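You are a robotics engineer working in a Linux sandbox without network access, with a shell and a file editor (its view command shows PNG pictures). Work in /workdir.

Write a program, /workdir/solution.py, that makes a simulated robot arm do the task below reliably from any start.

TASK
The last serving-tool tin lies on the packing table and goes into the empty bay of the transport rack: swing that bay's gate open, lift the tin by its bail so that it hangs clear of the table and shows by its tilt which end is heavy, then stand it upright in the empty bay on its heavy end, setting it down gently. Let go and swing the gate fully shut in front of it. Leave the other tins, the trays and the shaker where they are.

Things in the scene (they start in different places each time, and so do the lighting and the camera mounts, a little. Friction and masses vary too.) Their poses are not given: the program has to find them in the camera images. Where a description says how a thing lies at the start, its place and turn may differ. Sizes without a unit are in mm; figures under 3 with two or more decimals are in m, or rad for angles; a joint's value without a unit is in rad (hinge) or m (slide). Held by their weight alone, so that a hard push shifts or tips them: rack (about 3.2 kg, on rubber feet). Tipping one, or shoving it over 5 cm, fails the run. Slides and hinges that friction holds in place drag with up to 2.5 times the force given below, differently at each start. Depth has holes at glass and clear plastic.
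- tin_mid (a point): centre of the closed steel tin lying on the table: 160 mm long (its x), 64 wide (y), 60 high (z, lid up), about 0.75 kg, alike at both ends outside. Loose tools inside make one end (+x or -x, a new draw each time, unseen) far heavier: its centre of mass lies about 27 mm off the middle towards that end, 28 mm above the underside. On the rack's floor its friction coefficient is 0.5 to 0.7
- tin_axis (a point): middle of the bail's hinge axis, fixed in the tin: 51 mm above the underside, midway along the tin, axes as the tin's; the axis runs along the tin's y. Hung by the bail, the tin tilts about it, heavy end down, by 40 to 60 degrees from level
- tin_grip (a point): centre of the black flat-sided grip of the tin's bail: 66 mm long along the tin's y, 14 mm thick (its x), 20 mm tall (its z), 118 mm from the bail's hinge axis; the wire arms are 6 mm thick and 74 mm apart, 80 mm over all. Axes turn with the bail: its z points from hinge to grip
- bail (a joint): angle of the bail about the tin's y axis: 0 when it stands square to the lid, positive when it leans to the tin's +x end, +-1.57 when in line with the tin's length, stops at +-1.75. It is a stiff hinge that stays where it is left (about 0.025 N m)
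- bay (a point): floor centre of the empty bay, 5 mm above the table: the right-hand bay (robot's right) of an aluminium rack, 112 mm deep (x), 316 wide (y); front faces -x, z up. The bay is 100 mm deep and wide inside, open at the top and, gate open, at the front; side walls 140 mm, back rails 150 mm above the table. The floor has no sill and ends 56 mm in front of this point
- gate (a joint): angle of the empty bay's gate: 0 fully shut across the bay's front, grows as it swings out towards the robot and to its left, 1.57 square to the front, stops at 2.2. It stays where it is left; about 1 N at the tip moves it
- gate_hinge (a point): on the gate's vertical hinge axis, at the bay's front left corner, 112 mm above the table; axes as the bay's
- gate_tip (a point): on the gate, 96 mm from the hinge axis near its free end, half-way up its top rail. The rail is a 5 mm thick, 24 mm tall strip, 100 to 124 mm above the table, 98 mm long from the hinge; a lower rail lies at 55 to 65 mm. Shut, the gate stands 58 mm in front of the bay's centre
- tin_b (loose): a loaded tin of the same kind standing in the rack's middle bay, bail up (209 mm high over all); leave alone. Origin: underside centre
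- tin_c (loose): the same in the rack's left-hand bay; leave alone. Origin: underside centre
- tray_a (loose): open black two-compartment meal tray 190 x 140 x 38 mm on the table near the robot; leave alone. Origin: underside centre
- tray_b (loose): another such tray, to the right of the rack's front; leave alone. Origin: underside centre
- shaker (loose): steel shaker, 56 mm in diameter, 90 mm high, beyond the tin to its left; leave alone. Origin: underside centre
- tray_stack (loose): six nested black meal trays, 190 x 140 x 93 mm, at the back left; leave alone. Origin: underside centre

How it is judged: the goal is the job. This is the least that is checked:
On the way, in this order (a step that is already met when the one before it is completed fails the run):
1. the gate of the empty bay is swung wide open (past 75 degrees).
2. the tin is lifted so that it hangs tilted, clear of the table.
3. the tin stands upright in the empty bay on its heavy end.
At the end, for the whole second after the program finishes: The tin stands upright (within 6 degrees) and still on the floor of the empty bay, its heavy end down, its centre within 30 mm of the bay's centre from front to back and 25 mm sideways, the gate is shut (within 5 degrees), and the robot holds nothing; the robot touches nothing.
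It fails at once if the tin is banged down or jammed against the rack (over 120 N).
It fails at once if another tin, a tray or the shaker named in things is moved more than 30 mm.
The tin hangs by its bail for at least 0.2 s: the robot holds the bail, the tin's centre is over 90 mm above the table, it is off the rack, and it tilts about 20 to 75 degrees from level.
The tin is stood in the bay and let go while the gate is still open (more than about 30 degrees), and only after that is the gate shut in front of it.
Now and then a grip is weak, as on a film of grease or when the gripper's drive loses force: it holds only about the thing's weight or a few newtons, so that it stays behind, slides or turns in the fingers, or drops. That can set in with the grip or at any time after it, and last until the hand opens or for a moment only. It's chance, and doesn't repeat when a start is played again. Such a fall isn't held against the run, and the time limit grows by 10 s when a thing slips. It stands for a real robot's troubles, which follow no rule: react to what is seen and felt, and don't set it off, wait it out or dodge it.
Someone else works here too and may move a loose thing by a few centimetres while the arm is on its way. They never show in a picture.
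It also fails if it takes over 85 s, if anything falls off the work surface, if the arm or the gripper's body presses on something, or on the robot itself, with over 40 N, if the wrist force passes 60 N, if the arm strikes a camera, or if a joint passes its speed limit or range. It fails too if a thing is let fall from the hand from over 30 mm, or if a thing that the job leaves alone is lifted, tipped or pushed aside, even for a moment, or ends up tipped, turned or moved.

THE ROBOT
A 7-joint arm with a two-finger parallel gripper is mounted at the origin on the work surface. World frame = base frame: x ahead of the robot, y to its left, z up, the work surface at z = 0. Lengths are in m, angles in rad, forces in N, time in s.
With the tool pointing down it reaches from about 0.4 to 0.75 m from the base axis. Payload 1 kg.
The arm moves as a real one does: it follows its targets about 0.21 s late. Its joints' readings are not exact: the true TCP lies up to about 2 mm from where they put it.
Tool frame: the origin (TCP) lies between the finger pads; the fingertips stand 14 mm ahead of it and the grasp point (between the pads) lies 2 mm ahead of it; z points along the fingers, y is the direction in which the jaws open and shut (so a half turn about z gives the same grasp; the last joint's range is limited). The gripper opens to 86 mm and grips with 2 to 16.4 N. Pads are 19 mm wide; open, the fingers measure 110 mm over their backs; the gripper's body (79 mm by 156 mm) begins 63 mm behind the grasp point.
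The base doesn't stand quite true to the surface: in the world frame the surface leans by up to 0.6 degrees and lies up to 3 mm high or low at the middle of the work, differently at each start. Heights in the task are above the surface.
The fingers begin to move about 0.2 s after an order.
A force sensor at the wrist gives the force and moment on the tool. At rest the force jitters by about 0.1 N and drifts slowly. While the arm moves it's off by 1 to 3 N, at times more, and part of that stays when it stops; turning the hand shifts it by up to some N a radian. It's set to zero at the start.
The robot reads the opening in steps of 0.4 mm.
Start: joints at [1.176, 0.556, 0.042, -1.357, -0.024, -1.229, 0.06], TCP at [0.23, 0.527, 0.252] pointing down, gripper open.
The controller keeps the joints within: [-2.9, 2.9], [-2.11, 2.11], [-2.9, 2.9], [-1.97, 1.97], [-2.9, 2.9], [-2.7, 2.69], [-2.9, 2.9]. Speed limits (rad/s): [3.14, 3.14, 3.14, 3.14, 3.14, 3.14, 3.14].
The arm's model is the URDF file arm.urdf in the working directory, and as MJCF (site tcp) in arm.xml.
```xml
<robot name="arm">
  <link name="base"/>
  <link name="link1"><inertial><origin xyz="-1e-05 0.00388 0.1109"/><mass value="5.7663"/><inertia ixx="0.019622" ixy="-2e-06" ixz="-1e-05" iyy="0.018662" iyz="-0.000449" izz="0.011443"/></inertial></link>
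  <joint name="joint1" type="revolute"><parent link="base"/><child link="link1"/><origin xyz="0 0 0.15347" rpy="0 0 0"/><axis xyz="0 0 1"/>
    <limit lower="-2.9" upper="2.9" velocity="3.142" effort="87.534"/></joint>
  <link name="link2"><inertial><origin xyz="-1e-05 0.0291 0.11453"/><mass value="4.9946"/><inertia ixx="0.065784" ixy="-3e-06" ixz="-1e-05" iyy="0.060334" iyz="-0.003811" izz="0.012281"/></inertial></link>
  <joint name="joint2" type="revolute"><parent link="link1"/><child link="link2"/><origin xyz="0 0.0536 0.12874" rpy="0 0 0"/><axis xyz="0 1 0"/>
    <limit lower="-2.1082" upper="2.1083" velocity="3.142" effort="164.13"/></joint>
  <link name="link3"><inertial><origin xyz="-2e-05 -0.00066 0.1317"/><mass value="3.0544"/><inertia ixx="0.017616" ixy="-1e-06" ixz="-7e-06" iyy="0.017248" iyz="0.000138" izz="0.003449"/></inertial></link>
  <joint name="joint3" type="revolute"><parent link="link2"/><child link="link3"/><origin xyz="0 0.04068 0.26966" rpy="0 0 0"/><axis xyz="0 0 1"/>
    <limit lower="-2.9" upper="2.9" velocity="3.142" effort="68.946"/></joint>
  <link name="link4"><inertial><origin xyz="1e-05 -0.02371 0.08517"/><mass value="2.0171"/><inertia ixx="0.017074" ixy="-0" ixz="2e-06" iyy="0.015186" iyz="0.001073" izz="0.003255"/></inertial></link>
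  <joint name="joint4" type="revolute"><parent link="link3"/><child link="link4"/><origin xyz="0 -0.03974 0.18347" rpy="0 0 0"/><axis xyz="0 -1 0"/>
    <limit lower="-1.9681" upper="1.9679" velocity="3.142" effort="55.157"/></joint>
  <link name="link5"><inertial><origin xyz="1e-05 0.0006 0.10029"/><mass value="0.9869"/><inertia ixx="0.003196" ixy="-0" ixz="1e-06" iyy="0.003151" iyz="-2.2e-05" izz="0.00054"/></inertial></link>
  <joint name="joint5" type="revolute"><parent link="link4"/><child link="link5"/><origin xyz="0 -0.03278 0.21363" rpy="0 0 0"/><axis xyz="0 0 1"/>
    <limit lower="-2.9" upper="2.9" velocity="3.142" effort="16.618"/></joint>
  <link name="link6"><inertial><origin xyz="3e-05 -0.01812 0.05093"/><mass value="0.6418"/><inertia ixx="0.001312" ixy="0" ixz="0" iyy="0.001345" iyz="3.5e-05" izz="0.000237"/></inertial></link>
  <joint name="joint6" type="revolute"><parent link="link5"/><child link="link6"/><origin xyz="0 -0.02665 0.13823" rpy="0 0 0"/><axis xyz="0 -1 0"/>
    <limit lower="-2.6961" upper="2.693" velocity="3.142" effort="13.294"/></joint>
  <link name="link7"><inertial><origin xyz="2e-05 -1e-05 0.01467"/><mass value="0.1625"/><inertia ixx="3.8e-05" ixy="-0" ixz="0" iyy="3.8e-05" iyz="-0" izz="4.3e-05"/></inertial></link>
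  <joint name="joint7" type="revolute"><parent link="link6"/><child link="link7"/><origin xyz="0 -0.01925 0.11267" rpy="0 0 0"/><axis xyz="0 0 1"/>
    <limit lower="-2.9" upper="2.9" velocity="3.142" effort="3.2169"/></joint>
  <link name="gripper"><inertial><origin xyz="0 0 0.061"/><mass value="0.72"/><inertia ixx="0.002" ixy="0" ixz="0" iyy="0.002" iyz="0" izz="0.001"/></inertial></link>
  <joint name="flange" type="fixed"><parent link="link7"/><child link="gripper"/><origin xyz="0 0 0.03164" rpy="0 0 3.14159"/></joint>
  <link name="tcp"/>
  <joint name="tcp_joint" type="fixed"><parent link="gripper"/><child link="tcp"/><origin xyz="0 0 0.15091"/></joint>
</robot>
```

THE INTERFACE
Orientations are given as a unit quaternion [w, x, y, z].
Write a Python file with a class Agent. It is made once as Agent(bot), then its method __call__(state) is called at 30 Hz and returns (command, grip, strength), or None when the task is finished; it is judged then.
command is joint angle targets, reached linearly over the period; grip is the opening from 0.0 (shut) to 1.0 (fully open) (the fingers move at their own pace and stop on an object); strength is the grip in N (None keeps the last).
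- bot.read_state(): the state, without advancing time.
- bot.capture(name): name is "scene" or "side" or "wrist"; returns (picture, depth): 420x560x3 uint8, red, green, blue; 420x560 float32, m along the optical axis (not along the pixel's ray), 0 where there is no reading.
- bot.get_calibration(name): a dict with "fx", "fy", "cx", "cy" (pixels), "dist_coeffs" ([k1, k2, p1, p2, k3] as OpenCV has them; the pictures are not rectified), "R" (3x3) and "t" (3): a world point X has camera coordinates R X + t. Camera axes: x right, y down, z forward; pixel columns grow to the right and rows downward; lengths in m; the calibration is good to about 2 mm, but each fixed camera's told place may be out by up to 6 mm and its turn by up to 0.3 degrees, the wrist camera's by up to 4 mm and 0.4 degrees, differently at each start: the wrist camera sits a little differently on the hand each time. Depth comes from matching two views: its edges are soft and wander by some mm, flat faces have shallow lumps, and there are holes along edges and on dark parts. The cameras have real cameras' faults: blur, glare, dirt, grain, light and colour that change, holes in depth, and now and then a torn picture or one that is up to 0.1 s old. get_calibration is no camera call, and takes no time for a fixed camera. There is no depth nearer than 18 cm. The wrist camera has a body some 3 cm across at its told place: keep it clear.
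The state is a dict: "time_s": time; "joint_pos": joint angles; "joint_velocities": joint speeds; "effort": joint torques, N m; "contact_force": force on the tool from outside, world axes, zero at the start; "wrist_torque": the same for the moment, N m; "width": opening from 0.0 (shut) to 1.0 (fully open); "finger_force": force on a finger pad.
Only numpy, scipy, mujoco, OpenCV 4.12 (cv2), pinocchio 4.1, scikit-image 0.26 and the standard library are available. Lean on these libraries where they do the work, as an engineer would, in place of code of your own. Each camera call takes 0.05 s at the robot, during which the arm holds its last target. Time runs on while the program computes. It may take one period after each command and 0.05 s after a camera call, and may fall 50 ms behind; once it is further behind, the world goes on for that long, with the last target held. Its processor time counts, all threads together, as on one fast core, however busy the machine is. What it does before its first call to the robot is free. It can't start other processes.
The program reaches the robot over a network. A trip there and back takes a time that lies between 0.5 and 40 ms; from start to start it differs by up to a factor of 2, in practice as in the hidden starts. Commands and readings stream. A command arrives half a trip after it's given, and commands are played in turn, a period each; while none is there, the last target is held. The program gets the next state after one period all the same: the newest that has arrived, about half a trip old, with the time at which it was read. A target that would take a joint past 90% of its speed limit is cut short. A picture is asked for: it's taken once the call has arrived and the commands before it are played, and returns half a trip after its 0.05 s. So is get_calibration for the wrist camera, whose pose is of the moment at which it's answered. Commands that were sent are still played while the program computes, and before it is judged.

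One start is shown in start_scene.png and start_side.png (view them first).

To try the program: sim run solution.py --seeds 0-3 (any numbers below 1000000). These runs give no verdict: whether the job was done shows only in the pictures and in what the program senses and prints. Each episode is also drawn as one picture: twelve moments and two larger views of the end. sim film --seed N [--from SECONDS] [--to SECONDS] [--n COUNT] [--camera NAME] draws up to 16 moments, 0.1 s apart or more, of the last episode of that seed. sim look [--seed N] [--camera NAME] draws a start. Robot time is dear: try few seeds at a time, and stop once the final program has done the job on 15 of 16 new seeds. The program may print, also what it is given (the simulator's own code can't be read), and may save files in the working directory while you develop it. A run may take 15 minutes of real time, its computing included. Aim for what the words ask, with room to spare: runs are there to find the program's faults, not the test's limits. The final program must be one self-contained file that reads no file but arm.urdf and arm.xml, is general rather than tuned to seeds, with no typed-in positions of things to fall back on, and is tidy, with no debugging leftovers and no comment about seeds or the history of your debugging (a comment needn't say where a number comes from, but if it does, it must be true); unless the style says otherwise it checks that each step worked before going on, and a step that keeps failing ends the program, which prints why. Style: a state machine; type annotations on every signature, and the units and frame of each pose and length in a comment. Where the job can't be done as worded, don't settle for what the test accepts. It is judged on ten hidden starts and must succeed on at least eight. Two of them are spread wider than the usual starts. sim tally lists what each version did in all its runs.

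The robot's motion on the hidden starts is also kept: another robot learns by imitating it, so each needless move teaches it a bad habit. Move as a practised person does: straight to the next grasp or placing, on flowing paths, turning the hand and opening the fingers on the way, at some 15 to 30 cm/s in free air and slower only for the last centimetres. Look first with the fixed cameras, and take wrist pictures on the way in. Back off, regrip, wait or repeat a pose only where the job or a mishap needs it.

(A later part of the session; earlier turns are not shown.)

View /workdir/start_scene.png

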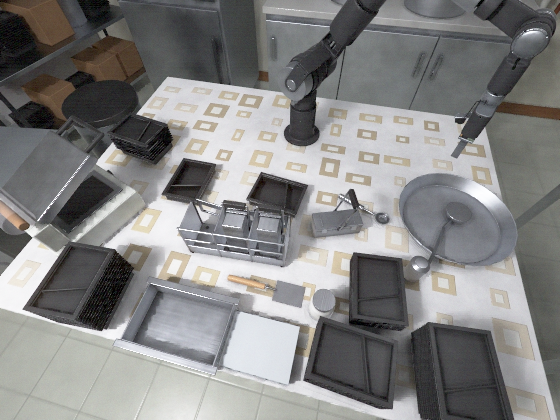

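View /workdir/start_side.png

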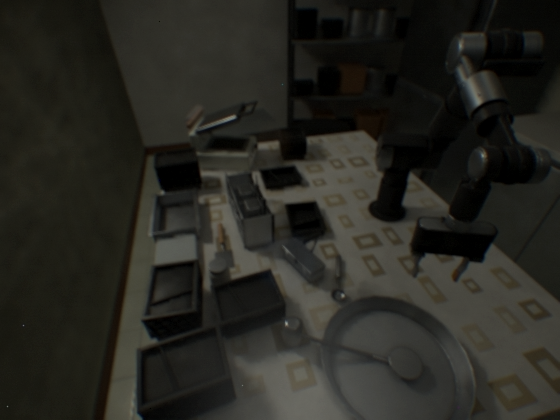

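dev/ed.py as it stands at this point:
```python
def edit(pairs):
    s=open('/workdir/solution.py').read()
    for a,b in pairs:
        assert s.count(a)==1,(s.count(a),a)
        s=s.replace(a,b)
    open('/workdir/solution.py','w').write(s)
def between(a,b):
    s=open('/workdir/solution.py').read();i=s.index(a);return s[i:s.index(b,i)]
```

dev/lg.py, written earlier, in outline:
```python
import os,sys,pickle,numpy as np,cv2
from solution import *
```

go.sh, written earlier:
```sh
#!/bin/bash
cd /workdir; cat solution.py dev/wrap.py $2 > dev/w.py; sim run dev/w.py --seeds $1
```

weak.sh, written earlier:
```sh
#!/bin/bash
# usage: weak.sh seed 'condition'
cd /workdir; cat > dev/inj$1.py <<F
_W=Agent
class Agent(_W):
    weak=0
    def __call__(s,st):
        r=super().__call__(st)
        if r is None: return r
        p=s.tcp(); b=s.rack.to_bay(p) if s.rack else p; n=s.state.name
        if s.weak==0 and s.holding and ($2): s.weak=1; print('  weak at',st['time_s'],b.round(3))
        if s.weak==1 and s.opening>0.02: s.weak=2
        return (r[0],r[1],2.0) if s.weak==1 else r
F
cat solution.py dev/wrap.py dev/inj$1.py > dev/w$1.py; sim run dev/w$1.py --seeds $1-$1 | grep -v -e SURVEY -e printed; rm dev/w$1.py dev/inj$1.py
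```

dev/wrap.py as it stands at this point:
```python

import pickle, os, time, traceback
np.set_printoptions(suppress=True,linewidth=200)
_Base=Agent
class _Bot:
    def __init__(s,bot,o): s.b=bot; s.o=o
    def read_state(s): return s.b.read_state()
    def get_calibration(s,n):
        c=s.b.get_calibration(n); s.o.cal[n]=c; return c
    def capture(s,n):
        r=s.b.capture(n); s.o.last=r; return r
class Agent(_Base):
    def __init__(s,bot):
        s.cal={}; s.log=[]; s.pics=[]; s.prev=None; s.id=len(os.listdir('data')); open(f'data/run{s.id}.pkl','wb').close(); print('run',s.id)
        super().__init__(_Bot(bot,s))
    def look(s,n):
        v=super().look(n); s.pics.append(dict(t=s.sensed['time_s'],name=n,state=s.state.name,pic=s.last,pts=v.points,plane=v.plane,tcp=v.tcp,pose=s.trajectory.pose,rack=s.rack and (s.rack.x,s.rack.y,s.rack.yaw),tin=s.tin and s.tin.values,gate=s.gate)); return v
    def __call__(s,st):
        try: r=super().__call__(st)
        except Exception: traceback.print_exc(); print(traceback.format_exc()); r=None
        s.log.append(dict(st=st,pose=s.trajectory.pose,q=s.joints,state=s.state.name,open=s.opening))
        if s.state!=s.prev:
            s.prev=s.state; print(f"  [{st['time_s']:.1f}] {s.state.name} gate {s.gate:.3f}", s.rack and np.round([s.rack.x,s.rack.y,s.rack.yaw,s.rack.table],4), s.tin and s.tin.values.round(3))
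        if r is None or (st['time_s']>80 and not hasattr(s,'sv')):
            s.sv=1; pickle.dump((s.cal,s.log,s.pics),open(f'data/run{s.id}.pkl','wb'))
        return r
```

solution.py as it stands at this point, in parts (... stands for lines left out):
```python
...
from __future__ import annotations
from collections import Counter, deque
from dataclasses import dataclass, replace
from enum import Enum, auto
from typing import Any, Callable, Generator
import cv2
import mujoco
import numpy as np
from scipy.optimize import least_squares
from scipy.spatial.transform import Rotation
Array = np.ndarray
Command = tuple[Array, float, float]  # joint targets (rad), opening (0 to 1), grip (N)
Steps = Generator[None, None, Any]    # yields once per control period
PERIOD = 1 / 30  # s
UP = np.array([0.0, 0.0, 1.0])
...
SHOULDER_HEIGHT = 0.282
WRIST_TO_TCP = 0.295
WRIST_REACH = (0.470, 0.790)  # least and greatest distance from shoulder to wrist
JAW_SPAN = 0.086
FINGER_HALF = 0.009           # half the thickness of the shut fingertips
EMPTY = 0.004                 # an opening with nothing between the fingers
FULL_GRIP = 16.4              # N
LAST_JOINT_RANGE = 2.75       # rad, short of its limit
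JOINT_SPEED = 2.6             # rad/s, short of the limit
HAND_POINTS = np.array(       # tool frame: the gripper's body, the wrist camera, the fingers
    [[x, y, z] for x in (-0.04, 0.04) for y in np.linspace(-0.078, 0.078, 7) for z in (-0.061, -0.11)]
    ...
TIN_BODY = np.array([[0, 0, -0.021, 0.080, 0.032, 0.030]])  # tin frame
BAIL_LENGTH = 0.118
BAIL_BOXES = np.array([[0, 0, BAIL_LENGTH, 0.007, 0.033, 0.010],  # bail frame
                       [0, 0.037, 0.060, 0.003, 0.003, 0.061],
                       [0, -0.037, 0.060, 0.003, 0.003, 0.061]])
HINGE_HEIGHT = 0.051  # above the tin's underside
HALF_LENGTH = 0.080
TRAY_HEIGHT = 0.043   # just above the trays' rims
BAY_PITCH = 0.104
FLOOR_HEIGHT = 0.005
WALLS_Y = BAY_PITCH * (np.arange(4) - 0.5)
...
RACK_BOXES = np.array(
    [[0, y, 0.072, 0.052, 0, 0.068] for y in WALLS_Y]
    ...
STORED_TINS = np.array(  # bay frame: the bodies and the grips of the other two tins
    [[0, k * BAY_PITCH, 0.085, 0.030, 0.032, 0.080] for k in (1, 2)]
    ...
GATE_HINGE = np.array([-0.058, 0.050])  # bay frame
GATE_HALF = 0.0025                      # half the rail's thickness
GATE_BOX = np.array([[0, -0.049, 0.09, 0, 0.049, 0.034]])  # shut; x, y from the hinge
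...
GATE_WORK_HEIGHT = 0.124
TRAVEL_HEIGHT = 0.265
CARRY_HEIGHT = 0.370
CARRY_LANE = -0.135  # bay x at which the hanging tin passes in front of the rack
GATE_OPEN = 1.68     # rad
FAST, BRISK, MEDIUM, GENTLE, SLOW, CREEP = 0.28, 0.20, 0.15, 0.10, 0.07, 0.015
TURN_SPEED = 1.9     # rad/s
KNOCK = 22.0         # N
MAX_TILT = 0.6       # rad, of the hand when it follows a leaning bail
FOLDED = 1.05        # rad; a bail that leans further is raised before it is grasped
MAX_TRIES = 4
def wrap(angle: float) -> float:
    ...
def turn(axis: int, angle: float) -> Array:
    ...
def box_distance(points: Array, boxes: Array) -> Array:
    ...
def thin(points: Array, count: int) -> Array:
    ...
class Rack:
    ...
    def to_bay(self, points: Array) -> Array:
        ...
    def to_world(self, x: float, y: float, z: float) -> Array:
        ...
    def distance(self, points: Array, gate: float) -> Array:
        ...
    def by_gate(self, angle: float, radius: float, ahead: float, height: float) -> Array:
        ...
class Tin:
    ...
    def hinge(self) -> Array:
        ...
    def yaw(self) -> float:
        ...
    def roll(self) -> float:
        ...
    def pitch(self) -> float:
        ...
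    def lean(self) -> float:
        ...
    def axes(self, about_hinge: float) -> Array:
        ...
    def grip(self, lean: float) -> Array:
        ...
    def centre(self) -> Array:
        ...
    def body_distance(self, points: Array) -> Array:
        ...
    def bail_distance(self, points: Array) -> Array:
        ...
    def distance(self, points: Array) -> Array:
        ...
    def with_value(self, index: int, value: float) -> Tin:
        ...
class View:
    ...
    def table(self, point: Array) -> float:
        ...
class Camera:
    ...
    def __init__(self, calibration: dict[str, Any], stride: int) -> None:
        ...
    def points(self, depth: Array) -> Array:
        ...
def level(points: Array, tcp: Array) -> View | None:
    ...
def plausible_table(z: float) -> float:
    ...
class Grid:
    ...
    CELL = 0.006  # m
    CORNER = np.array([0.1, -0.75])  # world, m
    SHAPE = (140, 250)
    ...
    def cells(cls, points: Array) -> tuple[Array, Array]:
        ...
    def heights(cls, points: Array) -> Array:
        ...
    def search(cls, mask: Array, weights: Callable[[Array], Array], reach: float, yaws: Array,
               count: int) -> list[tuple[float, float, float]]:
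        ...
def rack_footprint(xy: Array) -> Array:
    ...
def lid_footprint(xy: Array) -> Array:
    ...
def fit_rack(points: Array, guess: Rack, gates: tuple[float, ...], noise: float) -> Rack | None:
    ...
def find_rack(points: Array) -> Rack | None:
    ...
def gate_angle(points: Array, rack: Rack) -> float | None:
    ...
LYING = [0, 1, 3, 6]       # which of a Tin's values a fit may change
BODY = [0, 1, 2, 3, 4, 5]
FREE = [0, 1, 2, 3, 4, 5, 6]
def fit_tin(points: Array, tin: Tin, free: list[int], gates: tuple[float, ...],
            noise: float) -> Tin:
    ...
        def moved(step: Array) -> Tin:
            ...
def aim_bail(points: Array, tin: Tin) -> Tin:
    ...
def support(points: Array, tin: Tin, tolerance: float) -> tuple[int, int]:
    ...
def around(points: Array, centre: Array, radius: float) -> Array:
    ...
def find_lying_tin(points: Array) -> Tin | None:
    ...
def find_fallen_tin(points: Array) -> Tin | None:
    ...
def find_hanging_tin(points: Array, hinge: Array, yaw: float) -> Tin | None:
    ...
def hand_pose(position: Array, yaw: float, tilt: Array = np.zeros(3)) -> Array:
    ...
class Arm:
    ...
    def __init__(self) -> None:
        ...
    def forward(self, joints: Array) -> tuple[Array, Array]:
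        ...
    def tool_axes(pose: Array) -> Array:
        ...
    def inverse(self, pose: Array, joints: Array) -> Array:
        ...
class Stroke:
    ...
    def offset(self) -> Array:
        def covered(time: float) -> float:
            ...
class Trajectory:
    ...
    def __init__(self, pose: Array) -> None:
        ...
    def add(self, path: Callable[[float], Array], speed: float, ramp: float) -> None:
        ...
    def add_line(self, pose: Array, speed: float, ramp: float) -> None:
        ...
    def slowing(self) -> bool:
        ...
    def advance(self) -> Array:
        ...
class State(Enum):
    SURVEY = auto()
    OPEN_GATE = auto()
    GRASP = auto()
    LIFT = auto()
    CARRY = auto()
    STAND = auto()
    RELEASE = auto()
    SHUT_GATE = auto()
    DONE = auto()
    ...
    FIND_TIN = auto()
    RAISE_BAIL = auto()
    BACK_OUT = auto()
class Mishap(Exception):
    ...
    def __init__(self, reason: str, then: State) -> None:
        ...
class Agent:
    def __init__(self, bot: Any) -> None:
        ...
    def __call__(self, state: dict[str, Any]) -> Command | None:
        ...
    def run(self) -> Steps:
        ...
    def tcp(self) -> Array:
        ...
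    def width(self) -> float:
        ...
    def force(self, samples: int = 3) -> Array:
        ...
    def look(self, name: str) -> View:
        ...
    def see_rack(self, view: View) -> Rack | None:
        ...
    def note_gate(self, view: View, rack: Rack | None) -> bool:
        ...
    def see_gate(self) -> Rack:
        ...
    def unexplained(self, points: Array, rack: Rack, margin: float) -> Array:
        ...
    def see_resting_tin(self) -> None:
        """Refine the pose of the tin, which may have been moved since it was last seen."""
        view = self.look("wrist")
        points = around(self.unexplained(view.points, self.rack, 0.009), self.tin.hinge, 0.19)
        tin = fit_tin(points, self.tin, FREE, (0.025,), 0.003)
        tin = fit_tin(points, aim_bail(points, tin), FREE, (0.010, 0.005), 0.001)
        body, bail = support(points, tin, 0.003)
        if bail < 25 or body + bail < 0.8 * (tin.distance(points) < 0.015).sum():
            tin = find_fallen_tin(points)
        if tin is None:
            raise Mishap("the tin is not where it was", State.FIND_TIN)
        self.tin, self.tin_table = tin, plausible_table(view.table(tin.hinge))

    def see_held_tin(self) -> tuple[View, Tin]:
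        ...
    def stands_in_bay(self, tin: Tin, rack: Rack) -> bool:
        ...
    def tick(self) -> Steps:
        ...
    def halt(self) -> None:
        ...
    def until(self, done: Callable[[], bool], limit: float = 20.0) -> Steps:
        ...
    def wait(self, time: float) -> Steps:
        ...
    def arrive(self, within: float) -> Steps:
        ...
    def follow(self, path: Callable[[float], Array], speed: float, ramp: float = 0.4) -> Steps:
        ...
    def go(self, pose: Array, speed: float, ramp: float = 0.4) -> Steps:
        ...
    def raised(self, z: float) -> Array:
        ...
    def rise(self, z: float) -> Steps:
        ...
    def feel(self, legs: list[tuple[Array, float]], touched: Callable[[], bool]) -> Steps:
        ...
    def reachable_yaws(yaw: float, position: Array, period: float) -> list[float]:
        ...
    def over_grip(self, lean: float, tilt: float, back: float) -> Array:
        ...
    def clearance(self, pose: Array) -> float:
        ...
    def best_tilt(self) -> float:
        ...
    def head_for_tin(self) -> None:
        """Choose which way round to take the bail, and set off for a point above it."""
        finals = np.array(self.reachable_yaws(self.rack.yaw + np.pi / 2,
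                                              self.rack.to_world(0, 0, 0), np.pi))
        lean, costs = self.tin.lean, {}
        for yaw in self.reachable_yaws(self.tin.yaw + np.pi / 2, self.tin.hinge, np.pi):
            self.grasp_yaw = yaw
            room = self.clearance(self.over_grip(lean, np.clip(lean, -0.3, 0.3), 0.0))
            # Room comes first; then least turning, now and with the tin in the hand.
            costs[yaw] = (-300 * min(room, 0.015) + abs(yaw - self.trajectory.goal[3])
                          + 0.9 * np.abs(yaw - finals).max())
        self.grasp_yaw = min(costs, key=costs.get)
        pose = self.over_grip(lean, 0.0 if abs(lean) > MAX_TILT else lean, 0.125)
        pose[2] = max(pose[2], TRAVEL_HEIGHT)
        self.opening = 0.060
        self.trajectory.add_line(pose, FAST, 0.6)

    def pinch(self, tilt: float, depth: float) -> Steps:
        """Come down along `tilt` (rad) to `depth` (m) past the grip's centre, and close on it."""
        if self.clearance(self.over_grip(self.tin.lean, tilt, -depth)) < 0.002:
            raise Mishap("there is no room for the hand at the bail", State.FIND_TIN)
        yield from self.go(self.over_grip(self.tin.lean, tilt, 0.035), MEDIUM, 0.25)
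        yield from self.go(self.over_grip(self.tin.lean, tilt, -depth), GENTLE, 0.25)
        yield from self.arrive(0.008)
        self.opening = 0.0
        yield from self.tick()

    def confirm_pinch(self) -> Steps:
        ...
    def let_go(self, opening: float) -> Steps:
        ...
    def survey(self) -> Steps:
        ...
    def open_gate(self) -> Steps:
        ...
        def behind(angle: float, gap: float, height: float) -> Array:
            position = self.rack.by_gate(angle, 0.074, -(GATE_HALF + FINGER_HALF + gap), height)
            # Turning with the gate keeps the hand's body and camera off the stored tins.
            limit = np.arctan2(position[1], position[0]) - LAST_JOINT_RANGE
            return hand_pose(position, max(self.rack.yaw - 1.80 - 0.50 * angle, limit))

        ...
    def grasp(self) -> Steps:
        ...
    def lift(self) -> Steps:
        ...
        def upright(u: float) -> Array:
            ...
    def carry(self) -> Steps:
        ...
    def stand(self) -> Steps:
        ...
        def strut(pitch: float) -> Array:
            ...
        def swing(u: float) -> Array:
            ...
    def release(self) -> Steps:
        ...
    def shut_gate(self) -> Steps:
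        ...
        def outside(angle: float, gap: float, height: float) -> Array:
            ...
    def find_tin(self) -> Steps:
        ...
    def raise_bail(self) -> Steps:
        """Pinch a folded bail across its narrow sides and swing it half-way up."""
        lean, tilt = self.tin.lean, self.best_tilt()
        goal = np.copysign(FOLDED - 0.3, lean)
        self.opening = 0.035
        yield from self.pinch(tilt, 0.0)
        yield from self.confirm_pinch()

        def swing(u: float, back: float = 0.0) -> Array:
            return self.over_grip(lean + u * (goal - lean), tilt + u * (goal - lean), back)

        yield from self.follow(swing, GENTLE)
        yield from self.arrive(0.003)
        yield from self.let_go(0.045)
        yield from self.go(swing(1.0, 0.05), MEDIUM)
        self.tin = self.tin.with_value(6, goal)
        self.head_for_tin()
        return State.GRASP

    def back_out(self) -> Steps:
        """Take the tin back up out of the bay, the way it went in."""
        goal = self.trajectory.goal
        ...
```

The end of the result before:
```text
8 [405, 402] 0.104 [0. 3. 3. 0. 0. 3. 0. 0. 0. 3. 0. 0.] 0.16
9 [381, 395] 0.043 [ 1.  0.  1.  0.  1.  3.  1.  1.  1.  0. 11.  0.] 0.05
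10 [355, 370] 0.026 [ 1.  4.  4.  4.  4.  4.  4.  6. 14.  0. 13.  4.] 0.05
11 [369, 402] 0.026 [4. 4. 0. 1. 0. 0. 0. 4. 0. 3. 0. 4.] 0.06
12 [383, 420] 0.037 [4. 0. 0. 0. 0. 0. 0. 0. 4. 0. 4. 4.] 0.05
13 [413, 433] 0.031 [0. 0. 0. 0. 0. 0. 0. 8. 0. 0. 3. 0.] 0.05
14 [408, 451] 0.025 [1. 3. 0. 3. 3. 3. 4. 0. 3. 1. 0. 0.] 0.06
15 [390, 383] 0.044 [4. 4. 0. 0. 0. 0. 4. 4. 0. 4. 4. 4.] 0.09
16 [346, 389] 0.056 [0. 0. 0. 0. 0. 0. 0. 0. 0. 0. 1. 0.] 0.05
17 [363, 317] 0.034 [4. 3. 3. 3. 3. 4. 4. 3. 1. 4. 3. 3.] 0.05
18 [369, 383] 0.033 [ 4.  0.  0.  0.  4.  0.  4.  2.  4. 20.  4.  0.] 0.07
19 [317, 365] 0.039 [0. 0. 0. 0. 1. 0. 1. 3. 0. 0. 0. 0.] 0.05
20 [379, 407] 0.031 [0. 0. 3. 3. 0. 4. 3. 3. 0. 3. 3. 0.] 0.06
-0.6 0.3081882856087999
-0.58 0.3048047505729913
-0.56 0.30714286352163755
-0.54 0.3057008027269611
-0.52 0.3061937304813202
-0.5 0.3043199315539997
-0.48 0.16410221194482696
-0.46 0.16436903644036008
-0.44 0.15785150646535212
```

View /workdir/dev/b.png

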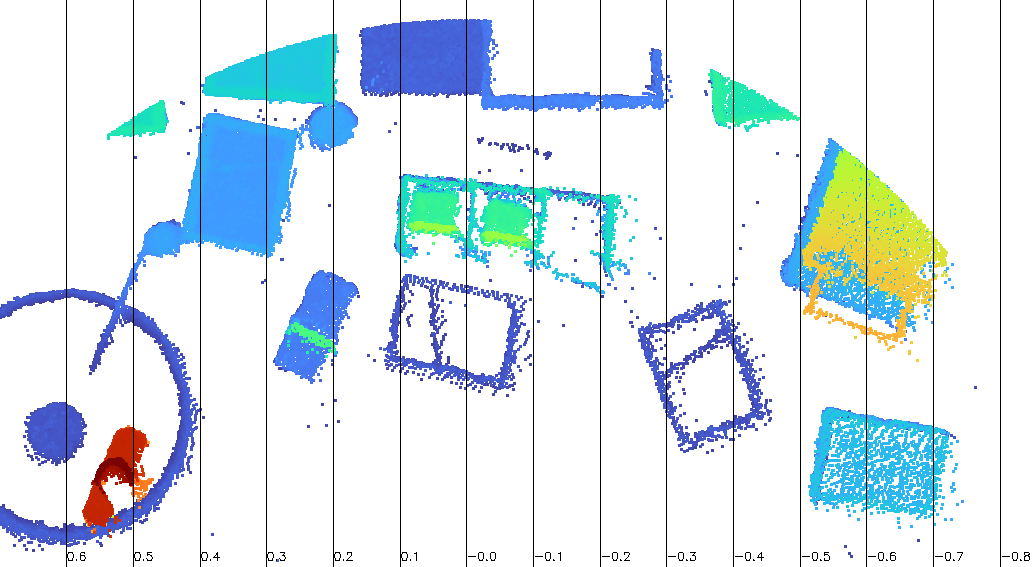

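```bash
cd /workdir/dev; python - <<'E'
from ed import *
edit([
(between("            # Turning with the gate keeps","\n        self.opening = 0.0"),'''            # Turning with the gate keeps the hand's body and camera off the stored tins.
            return hand_pose(position, self.rack.yaw + 1.10 - 0.85 * angle)
'''),
(between("        tin = fit_tin(points, self.tin, FREE, (0.025,), 0.003)","        body, bail = support(points, tin, 0.003)"),'''        tin = self.tin
        for _ in range(4):
            last, tin = tin, fit_tin(points, tin, FREE, (0.025,), 0.003)
            tin = fit_tin(points, aim_bail(points, tin), FREE, (0.010, 0.005), 0.001)
            if np.linalg.norm(tin.hinge - last.hinge) < 0.012 and abs(tin.yaw - last.yaw) < 0.1:
                break
'''),
])
E
cd ..; OMP_NUM_THREADS=1 python dev/t9.py | head -13; cat > dev/t10.py <<'E'
from lg import *
exec(open('dev/clr.py').read().split('def down')[0])
B=np.array(rack);B2=np.array(rack+tin(0,1))
for bx,by,yaw in[(.48,-.06,0),(.5,-.15,.2),(.5,-.15,-.25),(.54,-.16,0),(.62,-.3,0)]:
    r=Rack(bx,by,yaw);o=[]
    for a,gap in[(0,.013),(.25,.013),(.45,.013),(.7,.013),(0,0),(.5,0),(.9,0),(1.3,0),(1.68,0)]:
        pose=hand_pose(r.by_gate(a,.074,-(.0115+gap),.124),yaw+1.10-.85*a);R=Arm.tool_axes(pose)
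        o.append(f"{1e3*sdf(r.to_bay(g@R.T+pose[:3]),B).min():.0f}/{1e3*(sdf(r.to_bay((R@[.0715,.0138,-.13]+pose[:3])[None]),B)[0]-.02):.0f}")
    o.append('shut')
    for a,gap in[(1.75,.016),(1.65,.016),(1.3,0),(.6,0),(0,0)]:
        pose=hand_pose(r.by_gate(a,.084,.0115+gap,.124),yaw-.44);R=Arm.tool_axes(pose)
        o.append(f"{1e3*sdf(r.to_bay(g@R.T+pose[:3]),B2).min():.0f}/{1e3*(sdf(r.to_bay((R@[.0715,.0138,-.13]+pose[:3])[None]),B2)[0]-.02):.0f}")
    print(bx,by,yaw,*o)
E
python dev/t10.py
```

```text
8 [405, 402] 0.033 [0. 0. 0. 0. 0. 0. 0. 0. 0. 0. 0. 0.] 0.07
9 [381, 395] 0.04 [0. 0. 0. 0. 0. 0. 0. 0. 0. 0. 0. 0.] 0.09
10 [355, 370] 0.025 [0. 0. 0. 0. 0. 0. 0. 0. 0. 0. 0. 0.] 0.1
11 [369, 402] 0.026 [0. 0. 0. 0. 0. 0. 0. 0. 0. 0. 0. 0.] 0.07
12 [383, 420] 0.026 [0. 0. 0. 0. 0. 0. 0. 0. 0. 0. 0. 0.] 0.06
13 [413, 433] 0.03 [0. 0. 0. 0. 0. 0. 0. 0. 0. 0. 0. 0.] 0.08
14 [408, 451] 0.027 [0. 0. 0. 0. 0. 0. 4. 0. 0. 0. 0. 0.] 0.07
15 [390, 383] 0.025 [0. 0. 0. 0. 0. 0. 0. 0. 0. 0. 0. 0.] 0.08
16 [346, 389] 0.028 [0. 0. 0. 0. 0. 0. 0. 0. 0. 0. 0. 0.] 0.07
17 [363, 317] 0.032 [0. 0. 3. 3. 3. 0. 0. 3. 4. 4. 3. 3.] 0.08
18 [369, 383] 0.028 [0. 0. 0. 0. 0. 0. 0. 0. 0. 0. 0. 0.] 0.09
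19 [317, 365] 0.031 [0. 0. 0. 0. 0. 0. 0. 0. 0. 0. 0. 0.] 0.07
20 [379, 407] 0.034 [0. 0. 0. 0. 0. 4. 0. 0. 0. 0. 0. 0.] 0.07
0.48 -0.06 0 42/36 39/44 35/50 31/55 41/32 29/44 25/47 25/44 10/36 shut 8/-4 10/2 11/31 7/27 7/33
0.5 -0.15 0.2 42/36 43/43 43/48 43/55 43/32 43/44 39/53 35/56 23/53 shut 12/16 16/25 25/53 24/56 15/40
0.5 -0.15 -0.25 42/36 43/43 43/48 40/54 43/32 40/44 35/47 37/44 23/39 shut 21/18 23/21 23/51 15/42 15/40
0.54 -0.16 0 42/36 43/43 43/48 43/55 43/32 43/44 43/51 46/54 34/52 shut 26/27 29/32 34/69 27/62 15/40
0.62 -0.3 0 42/36 43/43 43/48 43/55 43/32 43/44 43/51 49/56 42/59 shut 39/45 43/50 45/77 27/62 15/40
```

```bash
cd /workdir; python - <<'E'
s=open('dev/wrap.py').read()
s=s.replace("            s.sv=1; pickle","            s.sv=1; s.state=State.DONE; s.look('scene'); s.look('side'); pickle")
open('dev/wrap.py','w').write(s)
E
dev/go.sh 13-14 | grep -v -e drawn -e SURVEY -e '\] CARRY' -e '\] RELEASE' -e printed;  dev/weak.sh 15 "n=='STAND' and b[2]<0.28"; dev/weak.sh 16 "n=='CARRY' and b[1]<0.13"
cat > dev/df.py <<'E'
from lg import *
ims=[]
for i in sys.argv[1:]:
    cal,log,pics=load(i)
    for a,b in((pics[0],pics[-2]),):
        da,db=a['pic'][1],b['pic'][1];d=cv2.medianBlur(np.where((da>0)&(db>0),db-da,0).astype(np.float32),5)
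        im=b['pic'][0][:,:,::-1].copy();im[d>.012]=(255,0,0);im[d<-.012]=(0,0,255);ims.append(im)
cv2.imwrite('dev/b.png',np.vstack([np.hstack(ims[k:k+2]) for k in range(0,len(ims),2)]))
E
python dev/df.py 21 22 23 24; sim tally | tail -4
```

View /workdir/dev/b.png

```text
seed 13: ran (26.34 s, 0.19 s of it while the program computed)
  peaks (forces smoothed over 0.04 s; joint_speed as a share of its limit): {'wrist_N': 8.87, 'joint_speed': 0.34}
    run 21
      [0.3] OPEN_GATE gate 0.316 [ 0.6261 -0.1723 -0.0676  0.    ] [ 0.46   0.296  0.051  2.567  0.     0.    -0.138]
      [6.8] GRASP gate 1.676 [ 0.6292 -0.1717 -0.0839 -0.0016] [ 0.46   0.296  0.051  2.567  0.     0.    -0.138]
      [10.3] LIFT gate 1.676 [ 0.6292 -0.1717 -0.0839 -0.0016] [ 0.464  0.294  0.051  2.559  0.007  0.004 -0.158]
      [14.7] STAND gate 1.676 [ 0.6268 -0.173  -0.0824 -0.0021] [ 0.464  0.294  0.051  2.559  0.007  0.004 -0.158]
    touch [-0.0008 -0.0001  0.0011] -6.78 [-0.073 -0.005  0.959] [-0.0009  0.0011  0.1153]
    stood [-6.  -0.6 90.1] [-0.0021 -0.0004  0.0851] (1275, 12) 1285
      [19.4] SHUT_GATE gate 1.704 [ 0.6268 -0.173  -0.0824 -0.0021] [ 0.464  0.294  0.051  2.559  0.007  0.004 -0.158]
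    stop True [-0.0704 -0.0348  0.1215]
    gate 0.023322520639649978
    The tin stands on its heavy end in the bay, and the gate is shut.
      [24.7] DONE gate 0.000 [ 0.6268 -0.173  -0.0824 -0.0021] [ 0.464  0.294  0.051  2.559  0.007  0.004 -0.158]
seed 14: ran (26.88 s, 0.15 s of it while the program computed)
  peaks (forces smoothed over 0.04 s; joint_speed as a share of its limit): {'wrist_N': 8.56, 'joint_speed': 0.58}
    run 22
      [0.4] OPEN_GATE gate 0.333 [ 0.6196 -0.1828  0.1096  0.    ] [0.454 0.282 0.051 2.102 0.    0.    0.095]
      [6.8] GRASP gate 1.670 [ 0.6169 -0.1882  0.0988  0.0004] [0.454 0.282 0.051 2.102 0.    0.    0.095]
      [10.7] LIFT gate 1.670 [ 0.6169 -0.1882  0.0988  0.0004] [ 0.449  0.28   0.051  2.093 -0.     0.002  0.135]
      [15.2] STAND gate 1.670 [ 0.6168 -0.1891  0.1043  0.0001] [ 0.449  0.28   0.051  2.093 -0.     0.002  0.135]
    touch [-0.0003 -0.0007  0.0008] -6.97 [6.374 0.006 0.881] [ 0.0003 -0.0015  0.1156]
    stood [ 7.1 -0.2 90.4] [-0.0007 -0.0024  0.0847] (1105, 33) 1129
      [19.9] SHUT_GATE gate 1.687 [ 0.6168 -0.1891  0.1043  0.0001] [ 0.449  0.28   0.051  2.093 -0.     0.002  0.135]
    stop True [-0.0703 -0.0341  0.1237]
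    gate -0.22616662484076167
    The tin stands on its heavy end in the bay, and the gate is shut.
      [25.3] DONE gate -0.004 [ 0.6168 -0.1891  0.1043  0.0001] [ 0.449  0.28   0.051  2.093 -0.     0.002  0.135]
2 run
seed 15: ran (32.57 s, 0.33 s of it while the program computed)
  peaks (forces smoothed over 0.04 s; joint_speed as a share of its limit): {'wrist_N': 11.62, 'joint_speed': 0.36}
    run 23
      [0.3] OPEN_GATE gate 0.207 [ 0.5888 -0.0395 -0.1379  0.    ] [0.414 0.255 0.051 1.074 0.    0.    0.162]
      [6.3] GRASP gate 1.715 [ 0.5839 -0.0378 -0.1536 -0.001 ] [0.414 0.255 0.051 1.074 0.    0.    0.162]
      [9.5] LIFT gate 1.715 [ 0.5839 -0.0378 -0.1536 -0.001 ] [0.416 0.256 0.051 1.08  0.002 0.001 0.19 ]
      [11.0] CARRY gate 1.715 [ 0.5839 -0.0378 -0.1536 -0.001 ] [0.416 0.256 0.051 1.08  0.002 0.001 0.19 ]
      [13.1] STAND gate 1.715 [ 0.5871 -0.0413 -0.1488 -0.0013] [0.416 0.256 0.051 1.08  0.002 0.001 0.19 ]
      weak at 13.8583 [-0.078  0.001  0.28 ]
    touch [-0.0262  0.0039  0.0566] -7.07 [-0.146 -0.005  0.891] [-0.0054  0.0014  0.1149]
    14.0 s, STAND: the tin catches on the rack
      [14.0] BACK_OUT gate 1.715 [ 0.5871 -0.0413 -0.1488 -0.0013] [0.416 0.256 0.051 1.08  0.002 0.001 0.19 ]
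    14.1 s, BACK_OUT: the bail slipped out of the fingers
      [14.1] FIND_TIN gate 1.715 [ 0.5871 -0.0413 -0.1488 -0.0013] [0.416 0.256 0.051 1.08  0.002 0.001 0.19 ]
    found [ 0.43  -0.017  0.076  2.98  -0.003 -0.38   0.658]
      [15.3] GRASP gate 1.739 [ 0.5871 -0.0413 -0.1488 -0.0013] [ 0.43  -0.017  0.076  2.98  -0.003 -0.38   0.658]
      [18.6] LIFT gate 1.739 [ 0.5871 -0.0413 -0.1488 -0.0013] [ 0.43  -0.018  0.076  2.987 -0.003 -0.38   0.661]
      [20.4] CARRY gate 1.739 [ 0.5871 -0.0413 -0.1488 -0.0013] [ 0.43  -0.018  0.076  2.987 -0.003 -0.38   0.661]
      [21.5] STAND gate 1.739 [ 0.5893 -0.0429 -0.1429 -0.0009] [ 0.43  -0.018  0.076  2.987 -0.003 -0.38   0.661]
    touch [-0.001  -0.0007  0.0003] -6.59 [-0.137  0.053  0.942] [-0.0041  0.0046  0.1239]
      [25.0] RELEASE gate 1.739 [ 0.5893 -0.0429 -0.1429 -0.0009] [ 0.43  -0.018  0.076  2.987 -0.003 -0.38   0.661]
    stood [-10.4   0.   89.8] [-0.0027 -0.      0.0849] (1223, 10) 1235
      [25.9] SHUT_GATE gate 1.729 [ 0.5893 -0.0429 -0.1429 -0.0009] [ 0.43  -0.018  0.076  2.987 -0.003 -0.38   0.661]
    stop True [-0.0733 -0.0339  0.1226]
    gate -0.8188853848577605
    The tin stands on its heavy end in the bay, and the gate is shut.
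      [31.0] DONE gate -0.014 [ 0.5893 -0.0429 -0.1429 -0.0009] [ 0.43  -0.018  0.076  2.987 -0.003 -0.38   0.661]
seed 15 drawn, picture: /workdir/pics/film_24_15.png
1 run
seed 16: ran (33.48 s, 0.62 s of it while the program computed)
  peaks (forces smoothed over 0.04 s; joint_speed as a share of its limit): {'wrist_N': 27.48, 'joint_speed': 0.72}
    run 24
      [0.3] OPEN_GATE gate 0.034 [ 0.5296 -0.2641 -0.0495  0.    ] [0.419 0.326 0.051 2.925 0.    0.    0.053]
      [7.0] GRASP gate 1.687 [ 0.5241 -0.2711 -0.0601  0.0059] [0.419 0.326 0.051 2.925 0.    0.    0.053]
      [11.3] LIFT gate 1.687 [ 0.5241 -0.2711 -0.0601  0.0059] [0.42  0.326 0.05  2.909 0.007 0.004 0.11 ]
      [12.8] CARRY gate 1.687 [ 0.5241 -0.2711 -0.0601  0.0059] [0.42  0.326 0.05  2.909 0.007 0.004 0.11 ]
      weak at 15.2167 [-0.127  0.13   0.374]
    15.4 s, CARRY: the bail slipped out of the fingers
      [15.4] FIND_TIN gate 1.687 [ 0.5241 -0.2711 -0.0601  0.0059] [0.42  0.326 0.05  2.909 0.007 0.004 0.11 ]
    found [ 0.444 -0.123  0.062  1.355  0.074 -0.077  1.327]
      [16.1] GRASP gate 1.276 [ 0.5241 -0.2711 -0.0601  0.0059] [ 0.444 -0.123  0.062  1.355  0.074 -0.077  1.327]
    18.1 s, RAISE_BAIL: there is no room for the hand at the bail
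      [18.1] FIND_TIN gate 1.276 [ 0.5241 -0.2711 -0.0601  0.0059] [ 0.445 -0.123  0.061  1.418  0.091 -0.08   1.376]
    found [ 0.443 -0.116  0.062  1.521  0.101 -0.094  1.473]
      [19.5] GRASP gate 1.276 [ 0.5241 -0.2711 -0.0601  0.0059] [ 0.443 -0.116  0.062  1.521  0.101 -0.094  1.473]
      [20.8] RAISE_BAIL gate 1.276 [ 0.5241 -0.2711 -0.0601  0.0059] [ 0.443 -0.121  0.061  1.554  0.094 -0.094  1.437]
    22.9 s, RAISE_BAIL: the fingers shut to 0 mm, not on the grip
      [22.9] FIND_TIN gate 1.276 [ 0.5241 -0.2711 -0.0601  0.0059] [ 0.443 -0.121  0.061  1.554  0.094 -0.094  1.437]
    found [ 0.434 -0.122  0.062  1.654  0.074 -0.099  1.444]
      [25.2] GRASP gate 1.271 [ 0.5241 -0.2711 -0.0601  0.0059] [ 0.434 -0.122  0.062  1.654  0.074 -0.099  1.444]
      [26.5] RAISE_BAIL gate 1.271 [ 0.5241 -0.2711 -0.0601  0.0059] [ 0.429 -0.121  0.062  1.555  0.062 -0.085  1.433]
    28.2 s, RAISE_BAIL: the hand ran into something
      [28.2] FIND_TIN gate 1.271 [ 0.5241 -0.2711 -0.0601  0.0059] [ 0.429 -0.121  0.062  1.555  0.062 -0.085  1.433]
    found [ 0.442 -0.127  0.057  1.446  0.232  0.008  1.445]
      [30.4] GRASP gate 1.286 [ 0.5241 -0.2711 -0.0601  0.0059] [ 0.442 -0.127  0.057  1.446  0.232  0.008  1.445]
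    31.9 s, RAISE_BAIL: there is no room for the hand at the bail
    Giving up: RAISE_BAIL failed 4 times.
      [31.8] RAISE_BAIL gate 1.286 [ 0.5241 -0.2711 -0.0601  0.0059] [ 0.445 -0.123  0.058  1.428  0.164 -0.001  1.474]
seed 16 drawn, picture: /workdir/pics/film_25_16.png
1 run
version 9, dev/w.py: 2 runs, on seeds 13-14; peak wrist force 9 N, highest fall 1 mm, largest shift of a thing to be left alone 569 mm
version 10, dev/w15.py: 1 runs, on seeds 15; peak wrist force 12 N, highest fall 37 mm, largest shift of a thing to be left alone 344 mm
version 11, dev/w16.py: 1 runs, on seeds 16; peak wrist force 28 N, highest fall 116 mm, largest shift of a thing to be left alone 388 mm
The program as it stands hasn't run.
```

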